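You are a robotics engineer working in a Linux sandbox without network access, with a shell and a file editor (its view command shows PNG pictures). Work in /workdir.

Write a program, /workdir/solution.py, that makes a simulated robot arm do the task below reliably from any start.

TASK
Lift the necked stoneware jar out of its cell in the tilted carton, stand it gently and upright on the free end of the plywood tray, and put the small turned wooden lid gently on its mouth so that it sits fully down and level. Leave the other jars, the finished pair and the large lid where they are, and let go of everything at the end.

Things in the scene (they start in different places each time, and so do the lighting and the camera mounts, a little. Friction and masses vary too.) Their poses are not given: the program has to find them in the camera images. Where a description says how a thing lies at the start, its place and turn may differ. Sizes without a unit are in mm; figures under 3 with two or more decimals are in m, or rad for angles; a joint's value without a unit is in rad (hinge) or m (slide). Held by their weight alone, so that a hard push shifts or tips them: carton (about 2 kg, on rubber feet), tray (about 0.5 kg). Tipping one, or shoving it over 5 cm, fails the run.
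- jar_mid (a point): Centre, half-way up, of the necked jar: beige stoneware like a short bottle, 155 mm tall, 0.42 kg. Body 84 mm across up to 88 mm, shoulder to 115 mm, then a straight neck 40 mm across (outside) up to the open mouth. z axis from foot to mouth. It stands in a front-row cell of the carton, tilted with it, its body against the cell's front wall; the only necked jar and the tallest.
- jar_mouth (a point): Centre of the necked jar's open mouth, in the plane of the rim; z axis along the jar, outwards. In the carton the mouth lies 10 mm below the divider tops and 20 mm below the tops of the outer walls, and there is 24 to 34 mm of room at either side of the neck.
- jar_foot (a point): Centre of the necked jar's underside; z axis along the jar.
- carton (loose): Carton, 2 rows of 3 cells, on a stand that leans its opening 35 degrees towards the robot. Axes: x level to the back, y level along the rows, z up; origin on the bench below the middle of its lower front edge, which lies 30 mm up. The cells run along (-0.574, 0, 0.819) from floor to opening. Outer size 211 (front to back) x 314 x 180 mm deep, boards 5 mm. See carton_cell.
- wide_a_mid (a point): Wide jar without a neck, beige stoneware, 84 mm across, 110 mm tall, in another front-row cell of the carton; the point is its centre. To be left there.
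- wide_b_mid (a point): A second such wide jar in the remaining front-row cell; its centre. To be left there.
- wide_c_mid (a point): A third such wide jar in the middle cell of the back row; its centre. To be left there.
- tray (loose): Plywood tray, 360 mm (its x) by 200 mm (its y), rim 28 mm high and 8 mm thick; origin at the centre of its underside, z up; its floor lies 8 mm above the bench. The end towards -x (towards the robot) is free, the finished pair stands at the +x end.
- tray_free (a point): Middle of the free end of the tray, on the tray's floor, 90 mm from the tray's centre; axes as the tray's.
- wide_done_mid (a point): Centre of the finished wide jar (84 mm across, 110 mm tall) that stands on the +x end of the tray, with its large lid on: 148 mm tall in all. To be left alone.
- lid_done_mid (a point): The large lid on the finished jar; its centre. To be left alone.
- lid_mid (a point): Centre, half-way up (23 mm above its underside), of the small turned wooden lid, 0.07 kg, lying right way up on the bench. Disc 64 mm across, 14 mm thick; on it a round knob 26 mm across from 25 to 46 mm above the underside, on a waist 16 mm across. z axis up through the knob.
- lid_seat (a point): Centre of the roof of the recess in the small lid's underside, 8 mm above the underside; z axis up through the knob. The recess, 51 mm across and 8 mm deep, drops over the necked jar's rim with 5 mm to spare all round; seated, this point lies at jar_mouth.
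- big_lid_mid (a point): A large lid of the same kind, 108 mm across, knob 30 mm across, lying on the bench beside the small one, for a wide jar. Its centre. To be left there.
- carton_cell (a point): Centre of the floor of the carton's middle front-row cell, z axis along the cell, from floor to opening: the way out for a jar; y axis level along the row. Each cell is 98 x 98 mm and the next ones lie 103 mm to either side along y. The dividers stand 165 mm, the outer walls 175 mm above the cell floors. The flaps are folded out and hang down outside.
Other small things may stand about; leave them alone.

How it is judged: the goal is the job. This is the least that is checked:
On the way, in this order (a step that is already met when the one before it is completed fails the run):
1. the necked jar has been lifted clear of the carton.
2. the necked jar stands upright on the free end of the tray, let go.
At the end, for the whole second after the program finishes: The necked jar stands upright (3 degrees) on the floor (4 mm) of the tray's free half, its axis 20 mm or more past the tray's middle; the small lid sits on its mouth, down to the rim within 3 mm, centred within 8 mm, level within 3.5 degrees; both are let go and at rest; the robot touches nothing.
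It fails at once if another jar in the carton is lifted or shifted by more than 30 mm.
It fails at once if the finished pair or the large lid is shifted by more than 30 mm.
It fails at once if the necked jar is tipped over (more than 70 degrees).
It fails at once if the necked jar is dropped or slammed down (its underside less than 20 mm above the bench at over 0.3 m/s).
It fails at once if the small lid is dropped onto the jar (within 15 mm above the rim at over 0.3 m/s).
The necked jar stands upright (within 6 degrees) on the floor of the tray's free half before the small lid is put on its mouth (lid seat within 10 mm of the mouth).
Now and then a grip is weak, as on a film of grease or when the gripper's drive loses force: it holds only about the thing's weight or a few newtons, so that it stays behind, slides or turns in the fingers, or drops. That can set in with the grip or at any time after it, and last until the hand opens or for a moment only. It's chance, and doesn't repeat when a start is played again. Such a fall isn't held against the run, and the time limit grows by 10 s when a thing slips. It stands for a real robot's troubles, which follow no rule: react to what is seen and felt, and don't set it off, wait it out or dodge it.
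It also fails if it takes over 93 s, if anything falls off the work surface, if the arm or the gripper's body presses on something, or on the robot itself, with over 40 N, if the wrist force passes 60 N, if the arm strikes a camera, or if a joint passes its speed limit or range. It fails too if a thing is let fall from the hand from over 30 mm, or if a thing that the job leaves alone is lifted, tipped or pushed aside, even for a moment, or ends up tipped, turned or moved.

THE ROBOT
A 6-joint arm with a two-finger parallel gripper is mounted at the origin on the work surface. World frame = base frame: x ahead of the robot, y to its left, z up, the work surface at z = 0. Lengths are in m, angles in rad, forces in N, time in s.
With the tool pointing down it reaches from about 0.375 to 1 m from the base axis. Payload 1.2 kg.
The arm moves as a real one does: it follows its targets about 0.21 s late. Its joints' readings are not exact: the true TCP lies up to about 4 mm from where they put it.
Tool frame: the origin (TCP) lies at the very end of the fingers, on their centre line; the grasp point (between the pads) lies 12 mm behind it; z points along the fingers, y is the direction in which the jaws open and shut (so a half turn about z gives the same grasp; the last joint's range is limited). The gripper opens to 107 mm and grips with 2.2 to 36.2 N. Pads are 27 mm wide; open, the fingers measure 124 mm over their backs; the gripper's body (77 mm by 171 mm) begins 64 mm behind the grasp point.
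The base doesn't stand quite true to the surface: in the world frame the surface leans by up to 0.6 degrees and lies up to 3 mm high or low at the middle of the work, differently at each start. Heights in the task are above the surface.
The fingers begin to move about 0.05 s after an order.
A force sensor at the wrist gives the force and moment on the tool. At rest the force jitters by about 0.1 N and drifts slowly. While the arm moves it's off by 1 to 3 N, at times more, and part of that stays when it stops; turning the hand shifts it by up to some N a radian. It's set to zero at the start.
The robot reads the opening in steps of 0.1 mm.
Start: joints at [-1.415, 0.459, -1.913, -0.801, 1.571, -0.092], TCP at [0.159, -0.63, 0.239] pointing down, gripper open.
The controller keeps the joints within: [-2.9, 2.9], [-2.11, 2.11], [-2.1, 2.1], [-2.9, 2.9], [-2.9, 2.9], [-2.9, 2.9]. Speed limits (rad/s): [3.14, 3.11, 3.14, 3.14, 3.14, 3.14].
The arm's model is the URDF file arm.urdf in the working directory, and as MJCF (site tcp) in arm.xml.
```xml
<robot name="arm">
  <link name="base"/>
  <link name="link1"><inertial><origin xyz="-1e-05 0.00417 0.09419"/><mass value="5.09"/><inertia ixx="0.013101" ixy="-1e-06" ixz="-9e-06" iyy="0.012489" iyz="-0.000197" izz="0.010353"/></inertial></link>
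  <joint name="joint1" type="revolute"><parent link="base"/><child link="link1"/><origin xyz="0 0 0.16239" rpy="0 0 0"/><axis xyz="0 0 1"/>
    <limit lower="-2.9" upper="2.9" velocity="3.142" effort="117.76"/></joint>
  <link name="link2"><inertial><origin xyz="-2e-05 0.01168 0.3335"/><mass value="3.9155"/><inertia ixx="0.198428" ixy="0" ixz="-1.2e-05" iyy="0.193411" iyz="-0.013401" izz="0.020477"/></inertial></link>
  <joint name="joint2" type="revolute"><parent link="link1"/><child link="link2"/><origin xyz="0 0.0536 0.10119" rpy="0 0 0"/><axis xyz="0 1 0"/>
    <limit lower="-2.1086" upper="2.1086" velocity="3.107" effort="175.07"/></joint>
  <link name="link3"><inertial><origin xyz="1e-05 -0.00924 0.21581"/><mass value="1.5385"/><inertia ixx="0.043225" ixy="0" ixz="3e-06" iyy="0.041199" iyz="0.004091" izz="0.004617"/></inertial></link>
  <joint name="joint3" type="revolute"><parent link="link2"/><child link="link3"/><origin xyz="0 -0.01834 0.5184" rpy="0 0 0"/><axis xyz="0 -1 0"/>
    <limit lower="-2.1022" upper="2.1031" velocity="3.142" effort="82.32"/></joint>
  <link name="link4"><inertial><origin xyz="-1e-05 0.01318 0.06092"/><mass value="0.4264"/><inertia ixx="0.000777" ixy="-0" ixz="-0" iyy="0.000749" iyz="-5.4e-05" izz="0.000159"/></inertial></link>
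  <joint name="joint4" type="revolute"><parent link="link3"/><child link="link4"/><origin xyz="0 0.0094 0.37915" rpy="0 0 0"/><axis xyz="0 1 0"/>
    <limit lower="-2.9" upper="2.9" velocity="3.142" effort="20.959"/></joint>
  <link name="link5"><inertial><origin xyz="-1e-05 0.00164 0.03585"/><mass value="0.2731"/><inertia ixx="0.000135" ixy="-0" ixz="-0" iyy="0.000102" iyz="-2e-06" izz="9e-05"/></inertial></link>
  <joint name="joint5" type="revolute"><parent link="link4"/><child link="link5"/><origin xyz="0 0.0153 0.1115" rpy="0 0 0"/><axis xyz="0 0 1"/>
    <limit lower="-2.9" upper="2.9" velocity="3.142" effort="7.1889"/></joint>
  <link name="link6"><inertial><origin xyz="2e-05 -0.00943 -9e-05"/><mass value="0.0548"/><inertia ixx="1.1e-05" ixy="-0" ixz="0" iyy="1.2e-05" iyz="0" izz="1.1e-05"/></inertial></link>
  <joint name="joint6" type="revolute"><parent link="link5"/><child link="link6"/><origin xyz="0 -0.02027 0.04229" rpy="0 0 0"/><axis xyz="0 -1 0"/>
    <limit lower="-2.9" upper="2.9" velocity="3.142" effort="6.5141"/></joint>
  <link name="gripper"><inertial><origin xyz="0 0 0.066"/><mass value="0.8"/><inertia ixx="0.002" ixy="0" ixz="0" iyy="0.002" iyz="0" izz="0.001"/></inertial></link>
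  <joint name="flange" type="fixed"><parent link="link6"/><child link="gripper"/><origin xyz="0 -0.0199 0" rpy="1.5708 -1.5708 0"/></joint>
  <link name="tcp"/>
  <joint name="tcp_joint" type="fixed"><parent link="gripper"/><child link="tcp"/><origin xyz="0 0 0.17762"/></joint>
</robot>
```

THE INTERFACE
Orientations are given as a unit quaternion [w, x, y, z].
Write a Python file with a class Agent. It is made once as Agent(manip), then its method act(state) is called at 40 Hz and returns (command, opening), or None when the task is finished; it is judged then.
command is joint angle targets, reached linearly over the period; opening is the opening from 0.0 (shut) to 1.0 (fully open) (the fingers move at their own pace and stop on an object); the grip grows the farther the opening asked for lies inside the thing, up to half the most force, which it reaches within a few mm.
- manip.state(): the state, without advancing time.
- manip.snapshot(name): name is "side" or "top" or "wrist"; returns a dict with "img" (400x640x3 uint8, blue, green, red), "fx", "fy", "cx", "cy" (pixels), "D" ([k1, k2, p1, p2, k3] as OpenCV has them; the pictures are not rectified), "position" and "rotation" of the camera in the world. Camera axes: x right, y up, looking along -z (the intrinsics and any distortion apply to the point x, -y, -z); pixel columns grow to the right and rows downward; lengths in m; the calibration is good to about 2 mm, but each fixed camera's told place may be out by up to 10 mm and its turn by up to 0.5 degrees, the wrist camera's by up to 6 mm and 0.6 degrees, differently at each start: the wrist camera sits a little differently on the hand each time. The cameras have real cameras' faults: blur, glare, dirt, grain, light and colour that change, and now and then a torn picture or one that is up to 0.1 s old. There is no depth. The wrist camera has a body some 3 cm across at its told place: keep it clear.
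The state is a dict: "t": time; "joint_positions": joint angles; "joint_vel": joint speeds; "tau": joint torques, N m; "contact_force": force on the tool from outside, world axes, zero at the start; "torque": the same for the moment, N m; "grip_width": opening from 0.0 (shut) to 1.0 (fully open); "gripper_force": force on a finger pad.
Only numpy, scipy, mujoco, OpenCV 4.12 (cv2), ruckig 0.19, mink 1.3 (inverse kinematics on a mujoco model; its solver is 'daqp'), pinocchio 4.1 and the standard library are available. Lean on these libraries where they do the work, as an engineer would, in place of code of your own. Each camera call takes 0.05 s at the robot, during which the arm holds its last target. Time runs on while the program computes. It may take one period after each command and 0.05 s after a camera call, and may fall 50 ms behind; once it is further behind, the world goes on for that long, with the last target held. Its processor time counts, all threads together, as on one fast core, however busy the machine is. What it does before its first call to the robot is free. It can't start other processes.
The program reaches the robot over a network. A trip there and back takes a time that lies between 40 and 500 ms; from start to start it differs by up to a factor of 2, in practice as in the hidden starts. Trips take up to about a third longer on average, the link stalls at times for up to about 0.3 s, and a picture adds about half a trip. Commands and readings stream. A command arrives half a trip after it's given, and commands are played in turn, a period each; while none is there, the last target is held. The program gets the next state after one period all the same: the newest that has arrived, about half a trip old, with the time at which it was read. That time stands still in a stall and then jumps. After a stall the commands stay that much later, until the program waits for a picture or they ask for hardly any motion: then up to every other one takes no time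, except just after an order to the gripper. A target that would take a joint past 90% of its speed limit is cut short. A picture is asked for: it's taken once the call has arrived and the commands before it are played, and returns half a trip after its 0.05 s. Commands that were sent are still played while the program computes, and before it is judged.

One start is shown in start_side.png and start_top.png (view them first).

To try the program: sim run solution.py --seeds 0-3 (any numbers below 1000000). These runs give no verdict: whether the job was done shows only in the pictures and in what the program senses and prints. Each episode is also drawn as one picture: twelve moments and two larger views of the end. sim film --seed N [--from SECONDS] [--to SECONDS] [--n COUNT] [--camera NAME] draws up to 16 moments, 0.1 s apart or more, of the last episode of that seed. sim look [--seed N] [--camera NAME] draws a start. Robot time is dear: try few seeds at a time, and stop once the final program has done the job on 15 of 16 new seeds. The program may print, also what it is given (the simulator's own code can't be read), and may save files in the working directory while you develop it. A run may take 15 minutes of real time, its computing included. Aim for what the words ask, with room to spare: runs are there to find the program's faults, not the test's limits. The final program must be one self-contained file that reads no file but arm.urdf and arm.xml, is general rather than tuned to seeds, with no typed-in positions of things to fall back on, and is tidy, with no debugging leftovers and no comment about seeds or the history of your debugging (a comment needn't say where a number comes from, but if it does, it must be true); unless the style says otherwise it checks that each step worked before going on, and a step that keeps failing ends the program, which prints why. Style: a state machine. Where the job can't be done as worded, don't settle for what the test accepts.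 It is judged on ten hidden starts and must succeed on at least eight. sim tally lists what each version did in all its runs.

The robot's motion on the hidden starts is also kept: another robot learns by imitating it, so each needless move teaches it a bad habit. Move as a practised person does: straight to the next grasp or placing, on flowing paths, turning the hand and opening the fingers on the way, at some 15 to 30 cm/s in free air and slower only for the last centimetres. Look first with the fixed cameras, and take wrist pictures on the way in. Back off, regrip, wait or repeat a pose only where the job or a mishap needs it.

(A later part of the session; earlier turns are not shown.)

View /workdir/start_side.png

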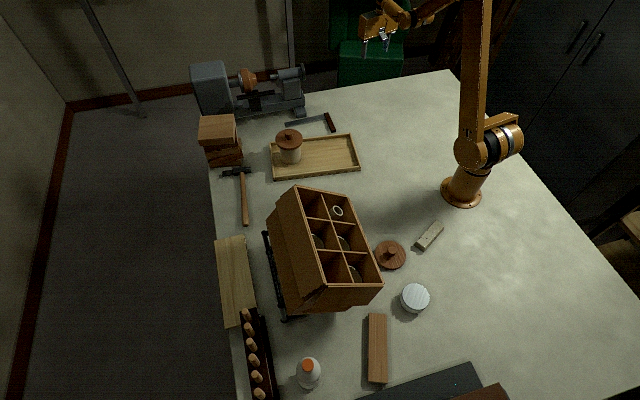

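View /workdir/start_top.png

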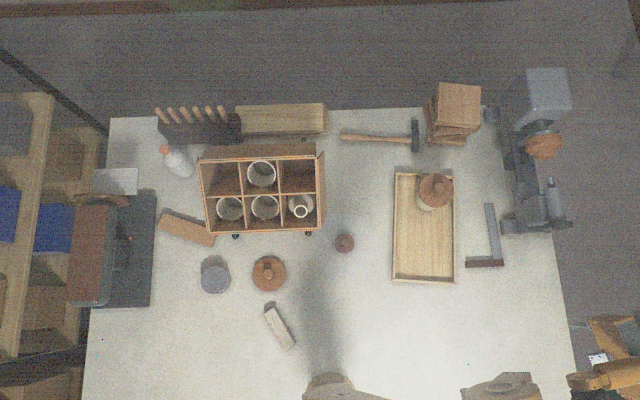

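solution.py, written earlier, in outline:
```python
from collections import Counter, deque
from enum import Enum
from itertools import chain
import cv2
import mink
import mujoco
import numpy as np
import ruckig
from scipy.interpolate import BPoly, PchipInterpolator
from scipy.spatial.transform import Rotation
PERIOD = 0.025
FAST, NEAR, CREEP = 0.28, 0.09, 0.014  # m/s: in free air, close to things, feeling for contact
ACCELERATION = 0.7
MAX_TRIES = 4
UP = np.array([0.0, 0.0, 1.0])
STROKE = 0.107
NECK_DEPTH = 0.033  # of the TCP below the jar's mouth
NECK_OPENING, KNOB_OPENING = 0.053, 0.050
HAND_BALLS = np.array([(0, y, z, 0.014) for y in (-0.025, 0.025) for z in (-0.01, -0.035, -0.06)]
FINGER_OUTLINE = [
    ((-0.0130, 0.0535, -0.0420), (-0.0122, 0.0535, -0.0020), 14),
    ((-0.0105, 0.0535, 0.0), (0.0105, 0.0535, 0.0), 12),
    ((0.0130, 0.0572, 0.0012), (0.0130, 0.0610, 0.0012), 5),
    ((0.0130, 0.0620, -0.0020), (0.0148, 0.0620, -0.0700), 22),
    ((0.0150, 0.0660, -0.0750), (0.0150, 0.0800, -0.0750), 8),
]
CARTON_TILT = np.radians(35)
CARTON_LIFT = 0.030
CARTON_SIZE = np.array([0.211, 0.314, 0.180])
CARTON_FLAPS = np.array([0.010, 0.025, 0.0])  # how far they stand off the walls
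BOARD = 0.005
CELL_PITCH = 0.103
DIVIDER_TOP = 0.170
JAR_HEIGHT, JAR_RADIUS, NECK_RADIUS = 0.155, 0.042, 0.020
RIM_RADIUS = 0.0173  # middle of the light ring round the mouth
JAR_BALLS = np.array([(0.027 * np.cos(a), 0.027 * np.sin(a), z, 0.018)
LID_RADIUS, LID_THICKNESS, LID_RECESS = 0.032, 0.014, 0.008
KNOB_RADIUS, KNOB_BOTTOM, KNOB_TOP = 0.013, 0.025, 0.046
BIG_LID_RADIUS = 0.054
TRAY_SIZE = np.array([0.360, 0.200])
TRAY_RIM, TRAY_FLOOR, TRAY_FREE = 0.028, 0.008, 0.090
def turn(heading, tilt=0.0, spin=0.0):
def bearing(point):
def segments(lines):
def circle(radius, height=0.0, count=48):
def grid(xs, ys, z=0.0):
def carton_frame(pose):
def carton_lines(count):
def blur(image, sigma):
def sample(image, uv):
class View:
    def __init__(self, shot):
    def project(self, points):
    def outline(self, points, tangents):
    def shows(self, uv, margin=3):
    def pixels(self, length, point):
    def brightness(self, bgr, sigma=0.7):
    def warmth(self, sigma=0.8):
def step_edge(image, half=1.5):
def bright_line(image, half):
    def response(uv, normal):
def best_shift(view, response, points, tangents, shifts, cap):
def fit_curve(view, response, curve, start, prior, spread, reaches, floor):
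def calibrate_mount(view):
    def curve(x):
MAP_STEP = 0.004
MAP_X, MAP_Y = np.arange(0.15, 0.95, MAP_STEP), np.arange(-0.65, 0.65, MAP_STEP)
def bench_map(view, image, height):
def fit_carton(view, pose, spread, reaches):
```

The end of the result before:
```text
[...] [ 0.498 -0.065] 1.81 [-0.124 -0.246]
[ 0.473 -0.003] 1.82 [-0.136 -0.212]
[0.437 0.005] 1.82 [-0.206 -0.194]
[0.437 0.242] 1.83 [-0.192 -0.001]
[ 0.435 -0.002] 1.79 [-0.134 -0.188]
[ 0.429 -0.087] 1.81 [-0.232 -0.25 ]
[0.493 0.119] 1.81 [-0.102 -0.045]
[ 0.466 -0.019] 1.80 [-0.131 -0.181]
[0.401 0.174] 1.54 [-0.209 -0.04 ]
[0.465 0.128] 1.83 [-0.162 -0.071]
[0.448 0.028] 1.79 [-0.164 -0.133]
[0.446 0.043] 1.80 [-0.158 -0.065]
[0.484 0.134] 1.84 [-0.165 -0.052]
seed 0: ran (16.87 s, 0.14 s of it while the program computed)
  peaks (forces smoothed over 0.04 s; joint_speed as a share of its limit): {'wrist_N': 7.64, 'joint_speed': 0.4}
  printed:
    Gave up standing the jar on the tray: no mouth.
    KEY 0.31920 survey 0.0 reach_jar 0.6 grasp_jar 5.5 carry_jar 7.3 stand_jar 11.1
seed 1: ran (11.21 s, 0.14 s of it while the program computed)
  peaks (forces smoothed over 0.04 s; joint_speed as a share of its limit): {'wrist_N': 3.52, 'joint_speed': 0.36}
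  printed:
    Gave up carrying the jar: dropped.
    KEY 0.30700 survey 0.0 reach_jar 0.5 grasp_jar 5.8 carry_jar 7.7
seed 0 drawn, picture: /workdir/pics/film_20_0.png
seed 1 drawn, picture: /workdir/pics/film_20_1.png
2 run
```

```bash
cd /workdir; cat > dev/show.py <<'E'
import sys,pickle;sys.path.insert(0,'.')
from solution import *
np.set_printoptions(precision=1,suppress=True,linewidth=200)
k=Kinematics();log,pics,_,_=pickle.load(open(f'data/run{sys.argv[1]}.pkl','rb'));a,b,n=float(sys.argv[2]),float(sys.argv[3]),int(sys.argv[4])
for st,q,o,cur in [l for l in log if a<=l[0]['t']<=b][::n]:
    p=k.forward(st['joint_positions'])[0]
    print('%.2f'%st['t'],cur,p*1000,(k.forward(q)[0]-p)*1000,'F',st['contact_force'],'T',st['torque']*100,'w %.1f %.1f'%(st['grip_width']*107,st['gripper_force']))
ims=[cv2.putText(p[1]['img'].copy(),'%s %.2f'%(p[3],p[2]['t']),(5,20),0,.7,(0,255,0),2) for p in pics if a<=p[2]['t']<=b][:12]
if ims:
    ims+=[ims[0]*0]*(-len(ims)%3);cv2.imwrite(f'pics/s{sys.argv[1]}.png',np.vstack([np.hstack(ims[i:i+3]) for i in range(0,len(ims),3)]))
E
python3 dev/show.py 0 6.8 16.3 5; echo; python3 dev/show.py 1 7.2 11 3
```

View /workdir/pics/s0.png

View /workdir/pics/film_20_1.png

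```text
6.81 grasp_jar [540.9 231.8 170.9] [  7.    1.5 -10.1] F [ 0.3 -0.4  0.9] T [-7.6 32.7  0.9] w 53.0 0.0
6.93 grasp_jar [545.3 232.7 164. ] [ 2.7  0.7 -3.2] F [0.2 0.2 1.3] T [-7.9 33.6  1.2] w 53.0 0.0
7.06 grasp_jar [547.  233.1 161.6] [ 0.9  0.2 -0.7] F [0. 0. 1.] T [-7.  32.6 -0.1] w 53.0 0.0
7.18 grasp_jar [547.7 233.3 161.4] [ 0.2  0.1 -0.6] F [-0.   0.2 -0.1] T [-16.   61.9  -0.7] w 41.6 1.2
7.31 carry_jar [547.4 233.3 161.3] [ 0.4  0.1 -0.2] F [-3.6 -0.8  2.6] T [-15.2  61.7   0.8] w 39.0 18.0
7.43 carry_jar [547.4 233.3 161.3] [-2.4 -0.5  4.2] F [-4.6 -1.   4.2] T [-13.1  55.9  -1. ] w 39.0 18.0
7.56 carry_jar [547.4 233.3 161.3] [-10.8  -2.4  17.3] F [-3.5 -0.9  2.6] T [-14.6  60.9  -0.7] w 39.0 18.0
7.68 carry_jar [545.3 232.6 163.7] [-21.2  -4.5  34.6] F [ 0.5  0.3 -3.6] T [-14.7  72.    1.2] w 39.0 18.1
7.81 carry_jar [537.7 230.5 175.4] [-26.9  -5.5  43.8] F [ 0.7  0.3 -4.1] T [-21.1  95.4  -0.1] w 39.0 18.1
7.93 carry_jar [526.6 228.3 194.4] [-29.1  -6.3  45.8] F [ 0.1  1.1 -2.8] T [-21.7  94.9   1.5] w 39.0 18.1
8.06 carry_jar [514.2 225.6 215.2] [-30.   -6.7  45.9] F [ 0.2  0.3 -3.6] T [-21.1  94.1  -0.2] w 39.0 18.1
8.18 carry_jar [501.  222.7 236. ] [-30.2  -6.7  46.1] F [-0.1  0.4 -3. ] T [-21.8  94.    1.3] w 39.0 18.1
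8.31 carry_jar [487.7 219.7 256.9] [-30.2  -6.7  46.1] F [-0.1 -0.2 -3.1] T [-21.5  94.1   2. ] w 39.0 18.1
8.43 carry_jar [474.4 216.7 277.8] [-29.1  -8.7  43.8] F [-0.5 -0.5 -3.1] T [-22.8  94.4   0.3] w 39.0 18.1
8.56 carry_jar [461.1 213.6 298.6] [-24.  -18.3  32.4] F [ 0.  -0.1 -2.9] T [-19.   95.8   1.2] w 39.0 18.1
8.68 carry_jar [448.8 208.6 317. ] [-15.6 -35.5  13.1] F [-0.3  0.3 -3. ] T [-13.   95.1   6.8] w 39.0 18.1
8.81 carry_jar [439.9 197.  327.7] [ -9.3 -55.   -3.4] F [-0.1  0.9 -2.6] T [-6.9 91.6  8.2] w 39.0 18.1
8.93 carry_jar [435.1 176.4 328.8] [ -7.2 -68.7 -11. ] F [-1.2  0.7 -2.6] T [-7.6 89.9  8. ] w 39.0 18.1
9.06 carry_jar [432.  148.  324.8] [ -7.  -74.5 -13.5] F [-0.3 -0.  -2.8] T [-6.7 85.6  4.2] w 39.0 18.1
9.18 carry_jar [429.4 115.3 319.5] [ -7.1 -76.1 -14.8] F [ 0.6 -0.3 -3.1] T [-5.5 79.1  0.4] w 39.0 18.1
9.31 carry_jar [426.7  81.4 313.5] [ -7.1 -76.4 -15.4] F [ 0.8 -0.8 -3.7] T [-1.8 75.4  1.5] w 39.0 18.1
9.43 carry_jar [424.   47.3 307.1] [ -6.1 -76.3 -16.6] F [ 1.3  0.2 -2.7] T [ 0.8 67.7 -0.4] w 39.0 18.1
9.56 carry_jar [421.3  13.1 300.4] [ -3.4 -75.6 -19.1] F [ 1.9 -0.3 -3.6] T [ 4.4 60.5  1.5] w 39.0 18.1
9.68 carry_jar [419.1 -20.7 292.8] [  0.3 -74.9 -22.6] F [ 2.  -0.7 -3.2] T [ 7.1 53.7  0.8] w 39.0 18.1
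9.81 carry_jar [418.8 -54.2 284. ] [  3.2 -74.2 -25.8] F [ 1.4 -0.9 -3.6] T [ 7.4 46.4 -0.4] w 39.0 18.1
9.93 carry_jar [420.  -87.2 273.7] [  4.7 -73.8 -27.4] F [ 1.1 -0.2 -4.3] T [ 8.6 39.   0.1] w 39.0 18.1
10.06 carry_jar [ 422.3 -120.   262.2] [  5.2 -73.9 -28. ] F [ 2.6  0.2 -3.7] T [10.8 28.9  2. ] w 39.0 18.1
10.18 carry_jar [ 424.9 -152.8  250.2] [  5.3 -73.8 -28.1] F [ 2.1 -0.3 -4. ] T [ 9.  20.8  1. ] w 39.0 18.1
10.31 carry_jar [ 427.6 -185.5  238.2] [  5.1 -71.2 -27.2] F [ 2.3 -1.9 -4.1] T [ 5.4 15.2  0.9] w 39.0 18.1
10.43 carry_jar [ 430.3 -218.2  226.2] [  4.2 -60.  -23.1] F [ 3.1 -1.5 -4. ] T [1.6 8.2 0.6] w 39.0 18.1
10.56 carry_jar [ 432.5 -248.2  214.6] [  2.8 -41.2 -17.4] F [ 3.2 -2.3 -4.1] T [-7.8  0.1  0.4] w 39.0 18.1
10.68 carry_jar [ 433.9 -271.2  205.2] [  1.6 -20.7 -17.5] F [ 3.5 -2.6 -3.5] T [-13.4  -4.2   1.2] w 39.0 18.1
10.81 carry_jar [ 434.7 -284.8  197.9] [  0.9  -7.1 -21.3] F [ 2.6 -3.1 -3.9] T [-15.2  -7.2   0.4] w 39.0 18.1
10.93 carry_jar [ 435.  -289.6  189.8] [  0.5  -2.3 -20.7] F [ 3.1 -2.6 -4.3] T [-7.3 -6.2  0.7] w 39.0 18.1
11.06 carry_jar [ 435.9 -291.2  180.1] [ -0.3  -0.7 -12.1] F [ 3.4 -2.2 -4.2] T [-8.2 -9.2  1. ] w 39.0 18.1
11.32 stand_jar [ 435.7 -291.7  169.2] [-0.2 -0.3 -2.3] F [ 2.5 -1.9 -4.4] T [-6.8 -7.3  1.3] w 39.0 18.1
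11.44 stand_jar [ 435.7 -291.9  168.7] [-0.2 -0.1 -2.8] F [ 2.8 -2.1 -4.4] T [-5.2 -8.5  0.3] w 39.0 18.1
11.57 stand_jar [ 435.7 -292.   167.5] [-0.1 -0.  -2.6] F [ 2.9 -1.9 -4.1] T [-5.  -6.9  1.9] w 39.0 18.1
11.70 stand_jar [ 435.6 -292.   166.3] [-0.  -0.  -3.1] F [ 2.8 -2.  -4.4] T [-6.2 -7.4  0.2] w 39.0 18.1
11.82 stand_jar [ 435.6 -292.   165.2] [-0.   0.  -3.7] F [ 3.  -1.9 -3.8] T [-5.2 -9.2  1.8] w 39.0 18.1
11.95 stand_jar [ 435.6 -292.   163.6] [-0.   0.  -3.9] F [ 3.3 -2.  -4.5] T [-6.  -9.7  0.7] w 39.0 18.1
12.07 stand_jar [ 435.6 -292.   161.9] [ 0.   0.  -3.9] F [ 3.  -1.7 -4.2] T [-5.6 -7.6  1.4] w 39.0 18.1
12.20 stand_jar [ 435.6 -292.   160.1] [ 0.  -0.  -3.9] F [ 3.1 -1.9 -4. ] T [-5.2 -8.1 -0.1] w 39.0 18.1
12.32 stand_jar [ 435.6 -292.   158.4] [-0.   0.  -3.9] F [ 2.8 -1.6 -4.2] T [-5.  -8.2  2. ] w 39.0 18.1
12.45 stand_jar [ 435.6 -292.   156.6] [-0.   0.  -3.9] F [ 2.6 -1.9 -4. ] T [-6.  -9.3  0.5] w 39.0 18.1
12.57 stand_jar [ 435.6 -292.   154.9] [ 0.   0.  -3.9] F [ 3.  -1.7 -3.9] T [-4.8 -8.8  1. ] w 39.0 18.1
12.70 stand_jar [ 435.6 -292.   153.2] [-0.   0.  -3.9] F [ 3.1 -1.9 -4.2] T [-5.6 -8.4  0.5] w 39.0 18.1
12.82 stand_jar [ 435.6 -292.   151.4] [-0.  -0.  -3.9] F [ 3.1 -1.8 -4.2] T [-5.9 -9.   0.7] w 39.0 18.1
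12.95 stand_jar [ 435.6 -292.   149.7] [ 0.   0.  -3.9] F [ 2.8 -2.1 -4.1] T [-6.2 -9.4  0.8] w 39.0 18.1
13.07 stand_jar [ 435.6 -292.   147.9] [-0.   0.  -3.9] F [ 3.2 -1.9 -4.4] T [-6.5 -8.2  0.6] w 39.0 18.1
13.20 stand_jar [ 435.5 -292.   146.1] [ 0.   0.  -3.9] F [ 3.  -1.8 -3.9] T [-5.6 -8.   1.2] w 39.0 18.1
13.32 stand_jar [ 435.6 -292.   144.4] [ 0.   0.  -3.9] F [ 2.8 -2.2 -4.3] T [-6.  -7.9  0.4] w 39.0 18.1
13.45 stand_jar [ 435.6 -292.   142.7] [ 0.   0.  -3.9] F [ 2.6 -1.6 -3.8] T [-6.1 -7.7 -0.3] w 39.0 18.1
13.57 stand_jar [ 435.6 -292.   140.9] [-0.   0.  -3.9] F [ 3.  -2.1 -4.4] T [-4.4 -7.5  1.4] w 39.0 18.1
13.70 stand_jar [ 435.6 -292.   139.2] [-0.   0.  -3.9] F [ 3.1 -1.9 -4.2] T [-5.9 -8.6  1.2] w 39.0 18.1
13.82 stand_jar [ 435.6 -292.   137.4] [-0.   0.  -3.9] F [ 2.8 -1.9 -4.1] T [-4.8 -8.6  0.1] w 39.0 18.1
13.95 stand_jar [ 435.6 -292.   135.6] [-0.   0.  -3.9] F [ 2.4 -1.7 -4. ] T [-6.1 -7.4  1.3] w 39.0 18.1
14.07 stand_jar [ 435.6 -292.   133.9] [-0.   0.  -3.9] F [ 3.  -1.7 -4.1] T [-5.9 -8.2  1.4] w 39.0 18.1
14.20 stand_jar [ 435.6 -292.   132.2] [-0.   0.  -3.9] F [ 3.  -1.8 -4.2] T [-6.8 -8.3 -0.4] w 39.0 18.1
14.32 stand_jar [ 435.6 -292.   130.4] [ 0.   0.  -3.9] F [ 3.1 -1.8 -4.3] T [-6.1 -7.3  0.9] w 39.0 18.1
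14.45 stand_jar [ 435.6 -292.   128.6] [ 0.   0.  -3.9] F [ 2.8 -2.  -4.2] T [-5.1 -8.6  1.2] w 39.0 18.1
14.57 stand_jar [ 435.6 -291.9  126.9] [-0.  -0.  -3.9] F [ 3.  -2.3 -3.2] T [ -6.3 -11.9  -0.4] w 39.0 18.1
14.70 stand_jar [ 435.6 -291.8  126.6] [ 0.  -0.1  0.1] F [ 5.5 -1.5  8.6] T [ -4.8 -50.    3.7] w 39.0 18.1
14.82 stand_jar [ 435.6 -292.1  125.7] [-0.1  0.2  1.1] F [ 3.  -1.9  0.1] T [-7.3 -9.   1.1] w 55.1 0.0

7.20 grasp_jar [600.4 313.3 166.6] [  7.3  -1.1 -10.4] F [-2.7 -0.2  0. ] T [ 3.6 39.8 -4. ] w 53.0 0.0
7.28 grasp_jar [603.4 312.8 161.9] [ 4.2 -0.5 -5.7] F [-2.1 -0.8 -0.2] T [ 3.  39.3 -5.5] w 53.0 0.0
7.35 grasp_jar [605.4 312.3 158.6] [ 2.2 -0.1 -2.4] F [-2.7 -0.7  0.1] T [ 4.9 39.1 -3.6] w 53.0 0.0
7.42 grasp_jar [606.5 312.2 157.1] [ 1.1  0.  -0.9] F [-2.6 -0.4  0. ] T [ 4.1 39.5 -3.5] w 53.0 0.0
7.50 grasp_jar [607.1 312.3 156.8] [ 0.5 -0.  -0.6] F [-2.6 -0.1  0.5] T [ 4.1 39.  -4. ] w 52.2 0.0
7.58 grasp_jar [607.4 312.3 156.8] [ 0.2 -0.1 -0.6] F [-2.5 -0.3  0.3] T [ 4.5 39.9 -3.8] w 41.6 0.0
7.65 carry_jar [607.2 312.5 156.7] [ 0.4 -0.2 -0.5] F [-5.5  0.   1.3] T [ 8.9 68.9 -3.8] w 39.0 18.0
7.72 carry_jar [607.3 312.5 156.7] [-0.  -0.2  0.1] F [-5.4  0.3  1.2] T [ 9.6 67.5 -3.7] w 39.0 18.0
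7.80 carry_jar [607.2 312.5 156.6] [-1.6  0.   2.8] F [-4.2  0.1  0.8] T [13.7 82.7 -2. ] w 39.1 13.9
7.88 carry_jar [607.3 312.4 156.4] [-5.3  0.6  8.6] F [-4.   0.2  0.2] T [13.4 79.2 -3.7] w 39.1 10.9
7.95 carry_jar [607.2 312.4 156.4] [-11.1   1.4  17.6] F [-3.9  0.4 -0.7] T [18.3 89.4  1.1] w 39.1 10.8
8.03 carry_jar [606.5 312.2 157.1] [-17.7   2.6  28.3] F [-3.1  0.4 -2.1] T [13.  85.9 -3.4] w 39.1 10.7
8.10 carry_jar [603.6 312.1 160.7] [-22.8   3.8  37.2] F [-3.3 -0.2 -1.9] T [ 9.7 88.  -2.6] w 39.1 10.7
8.18 carry_jar [598.9 312.7 167.8] [-26.3   4.3  42.7] F [-3.6 -0.1 -2.2] T [11.5 97.7 -3.8] w 39.1 10.7
8.25 carry_jar [593.  313.8 178. ] [-28.5   4.3  45. ] F [-3.7 -0.2 -1.9] T [ 9.4 78.1 -5.4] w 39.0 10.7
8.32 carry_jar [586.2 315.2 190.2] [-29.8   4.1  45.4] F [-2.4  0.3  0.3] T [ 4.5 35.2 -2.5] w 29.9 0.0
8.40 carry_jar [578.9 316.5 203.2] [-22.5   2.7  32.4] F [-1.8 -0.3  0.6] T [ 5.2 38.9 -5.1] w 6.8 0.0
8.47 carry_jar [570.9 317.7 215.7] [-14.5   1.5  19.9] F [-2.1 -0.1 -0.3] T [ 4.3 39.9 -4.8] w 1.4 0.0
8.55 carry_jar [564.1 318.9 226.6] [-7.7  0.3  9. ] F [-3.   0.3  1.1] T [ 3.6 40.6 -3.9] w 0.4 0.0
8.62 carry_jar [560.2 319.6 232.8] [-3.8 -0.3  2.8] F [-2.4 -0.1  0.8] T [ 4.3 40.2 -3.5] w 0.4 0.0
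8.70 carry_jar [558.3 319.6 234.7] [-1.9 -0.3  0.9] F [-2.7 -0.2  0.4] T [ 3.6 37.8 -4.9] w 0.4 0.0
8.78 carry_jar [557.3 319.3 234.7] [-0.9 -0.1  0.9] F [-2.5 -0.2 -0.1] T [ 3.4 40.4 -4.2] w 0.4 0.0
8.85 carry_jar [556.9 319.1 234.6] [-0.5  0.1  1. ] F [-2.3 -0.1  0.2] T [ 3.5 39.6 -3.3] w 0.4 0.0
8.93 carry_jar [556.7 319.  234.6] [-0.3  0.2  1. ] F [-2.7 -0.2  0.3] T [ 4.2 39.4 -3.9] w 0.4 0.0
9.00 carry_jar [556.6 319.  234.6] [-0.2  0.2  1. ] F [-2.4 -0.3  0.4] T [ 4.3 39.9 -4.2] w 0.4 0.0
9.07 carry_jar [556.5 319.1 234.8] [-0.2  0.2  0.8] F [-2.6 -0.4  0.2] T [ 4.2 38.6 -3.3] w 0.4 0.0
9.15 carry_jar [556.5 319.1 235.1] [-0.1  0.1  0.5] F [-2.2 -0.2  0.4] T [ 4.  39.6 -3.6] w 0.4 0.0
9.22 carry_jar [556.5 319.2 235.3] [-0.1  0.1  0.3] F [-2.2 -0.2  0.3] T [ 4.6 38.9 -3.4] w 0.4 0.0
9.30 carry_jar [556.4 319.2 235.4] [-0.1  0.1  0.2] F [-2.3 -0.1  0.4] T [ 5.4 39.4 -3. ] w 0.4 0.0
9.38 carry_jar [556.4 319.2 235.5] [-0.   0.1  0.1] F [-2.5 -0.7  0.4] T [ 4.2 39.8 -4.4] w 0.4 0.0
9.45 carry_jar [556.4 319.2 235.5] [-0.  0.  0.] F [-2.5 -0.3  0.4] T [ 3.  40.3 -4.5] w 0.4 0.0
9.53 carry_jar [556.4 319.2 235.5] [-0.   0.   0.1] F [-2.5 -0.4  0.2] T [ 3.9 40.5 -3.1] w 0.4 0.0
9.60 carry_jar [556.4 319.3 235.6] [-0.  0.  0.] F [-2.2 -0.2  0.4] T [ 4.3 39.2 -3.6] w 0.4 0.0
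9.68 carry_jar [556.4 319.3 235.6] [0. 0. 0.] F [-2.2  0.   0.3] T [ 5.6 38.1 -4.9] w 0.4 0.0
9.75 carry_jar [556.4 319.3 235.6] [-0.  0.  0.] F [-2.3 -0.3  0.5] T [ 4.3 39.2 -3.4] w 0.4 0.0
9.82 carry_jar [556.4 319.3 235.6] [0. 0. 0.] F [-2.5 -0.2  0.3] T [ 4.3 39.5 -3. ] w 0.4 0.0
```

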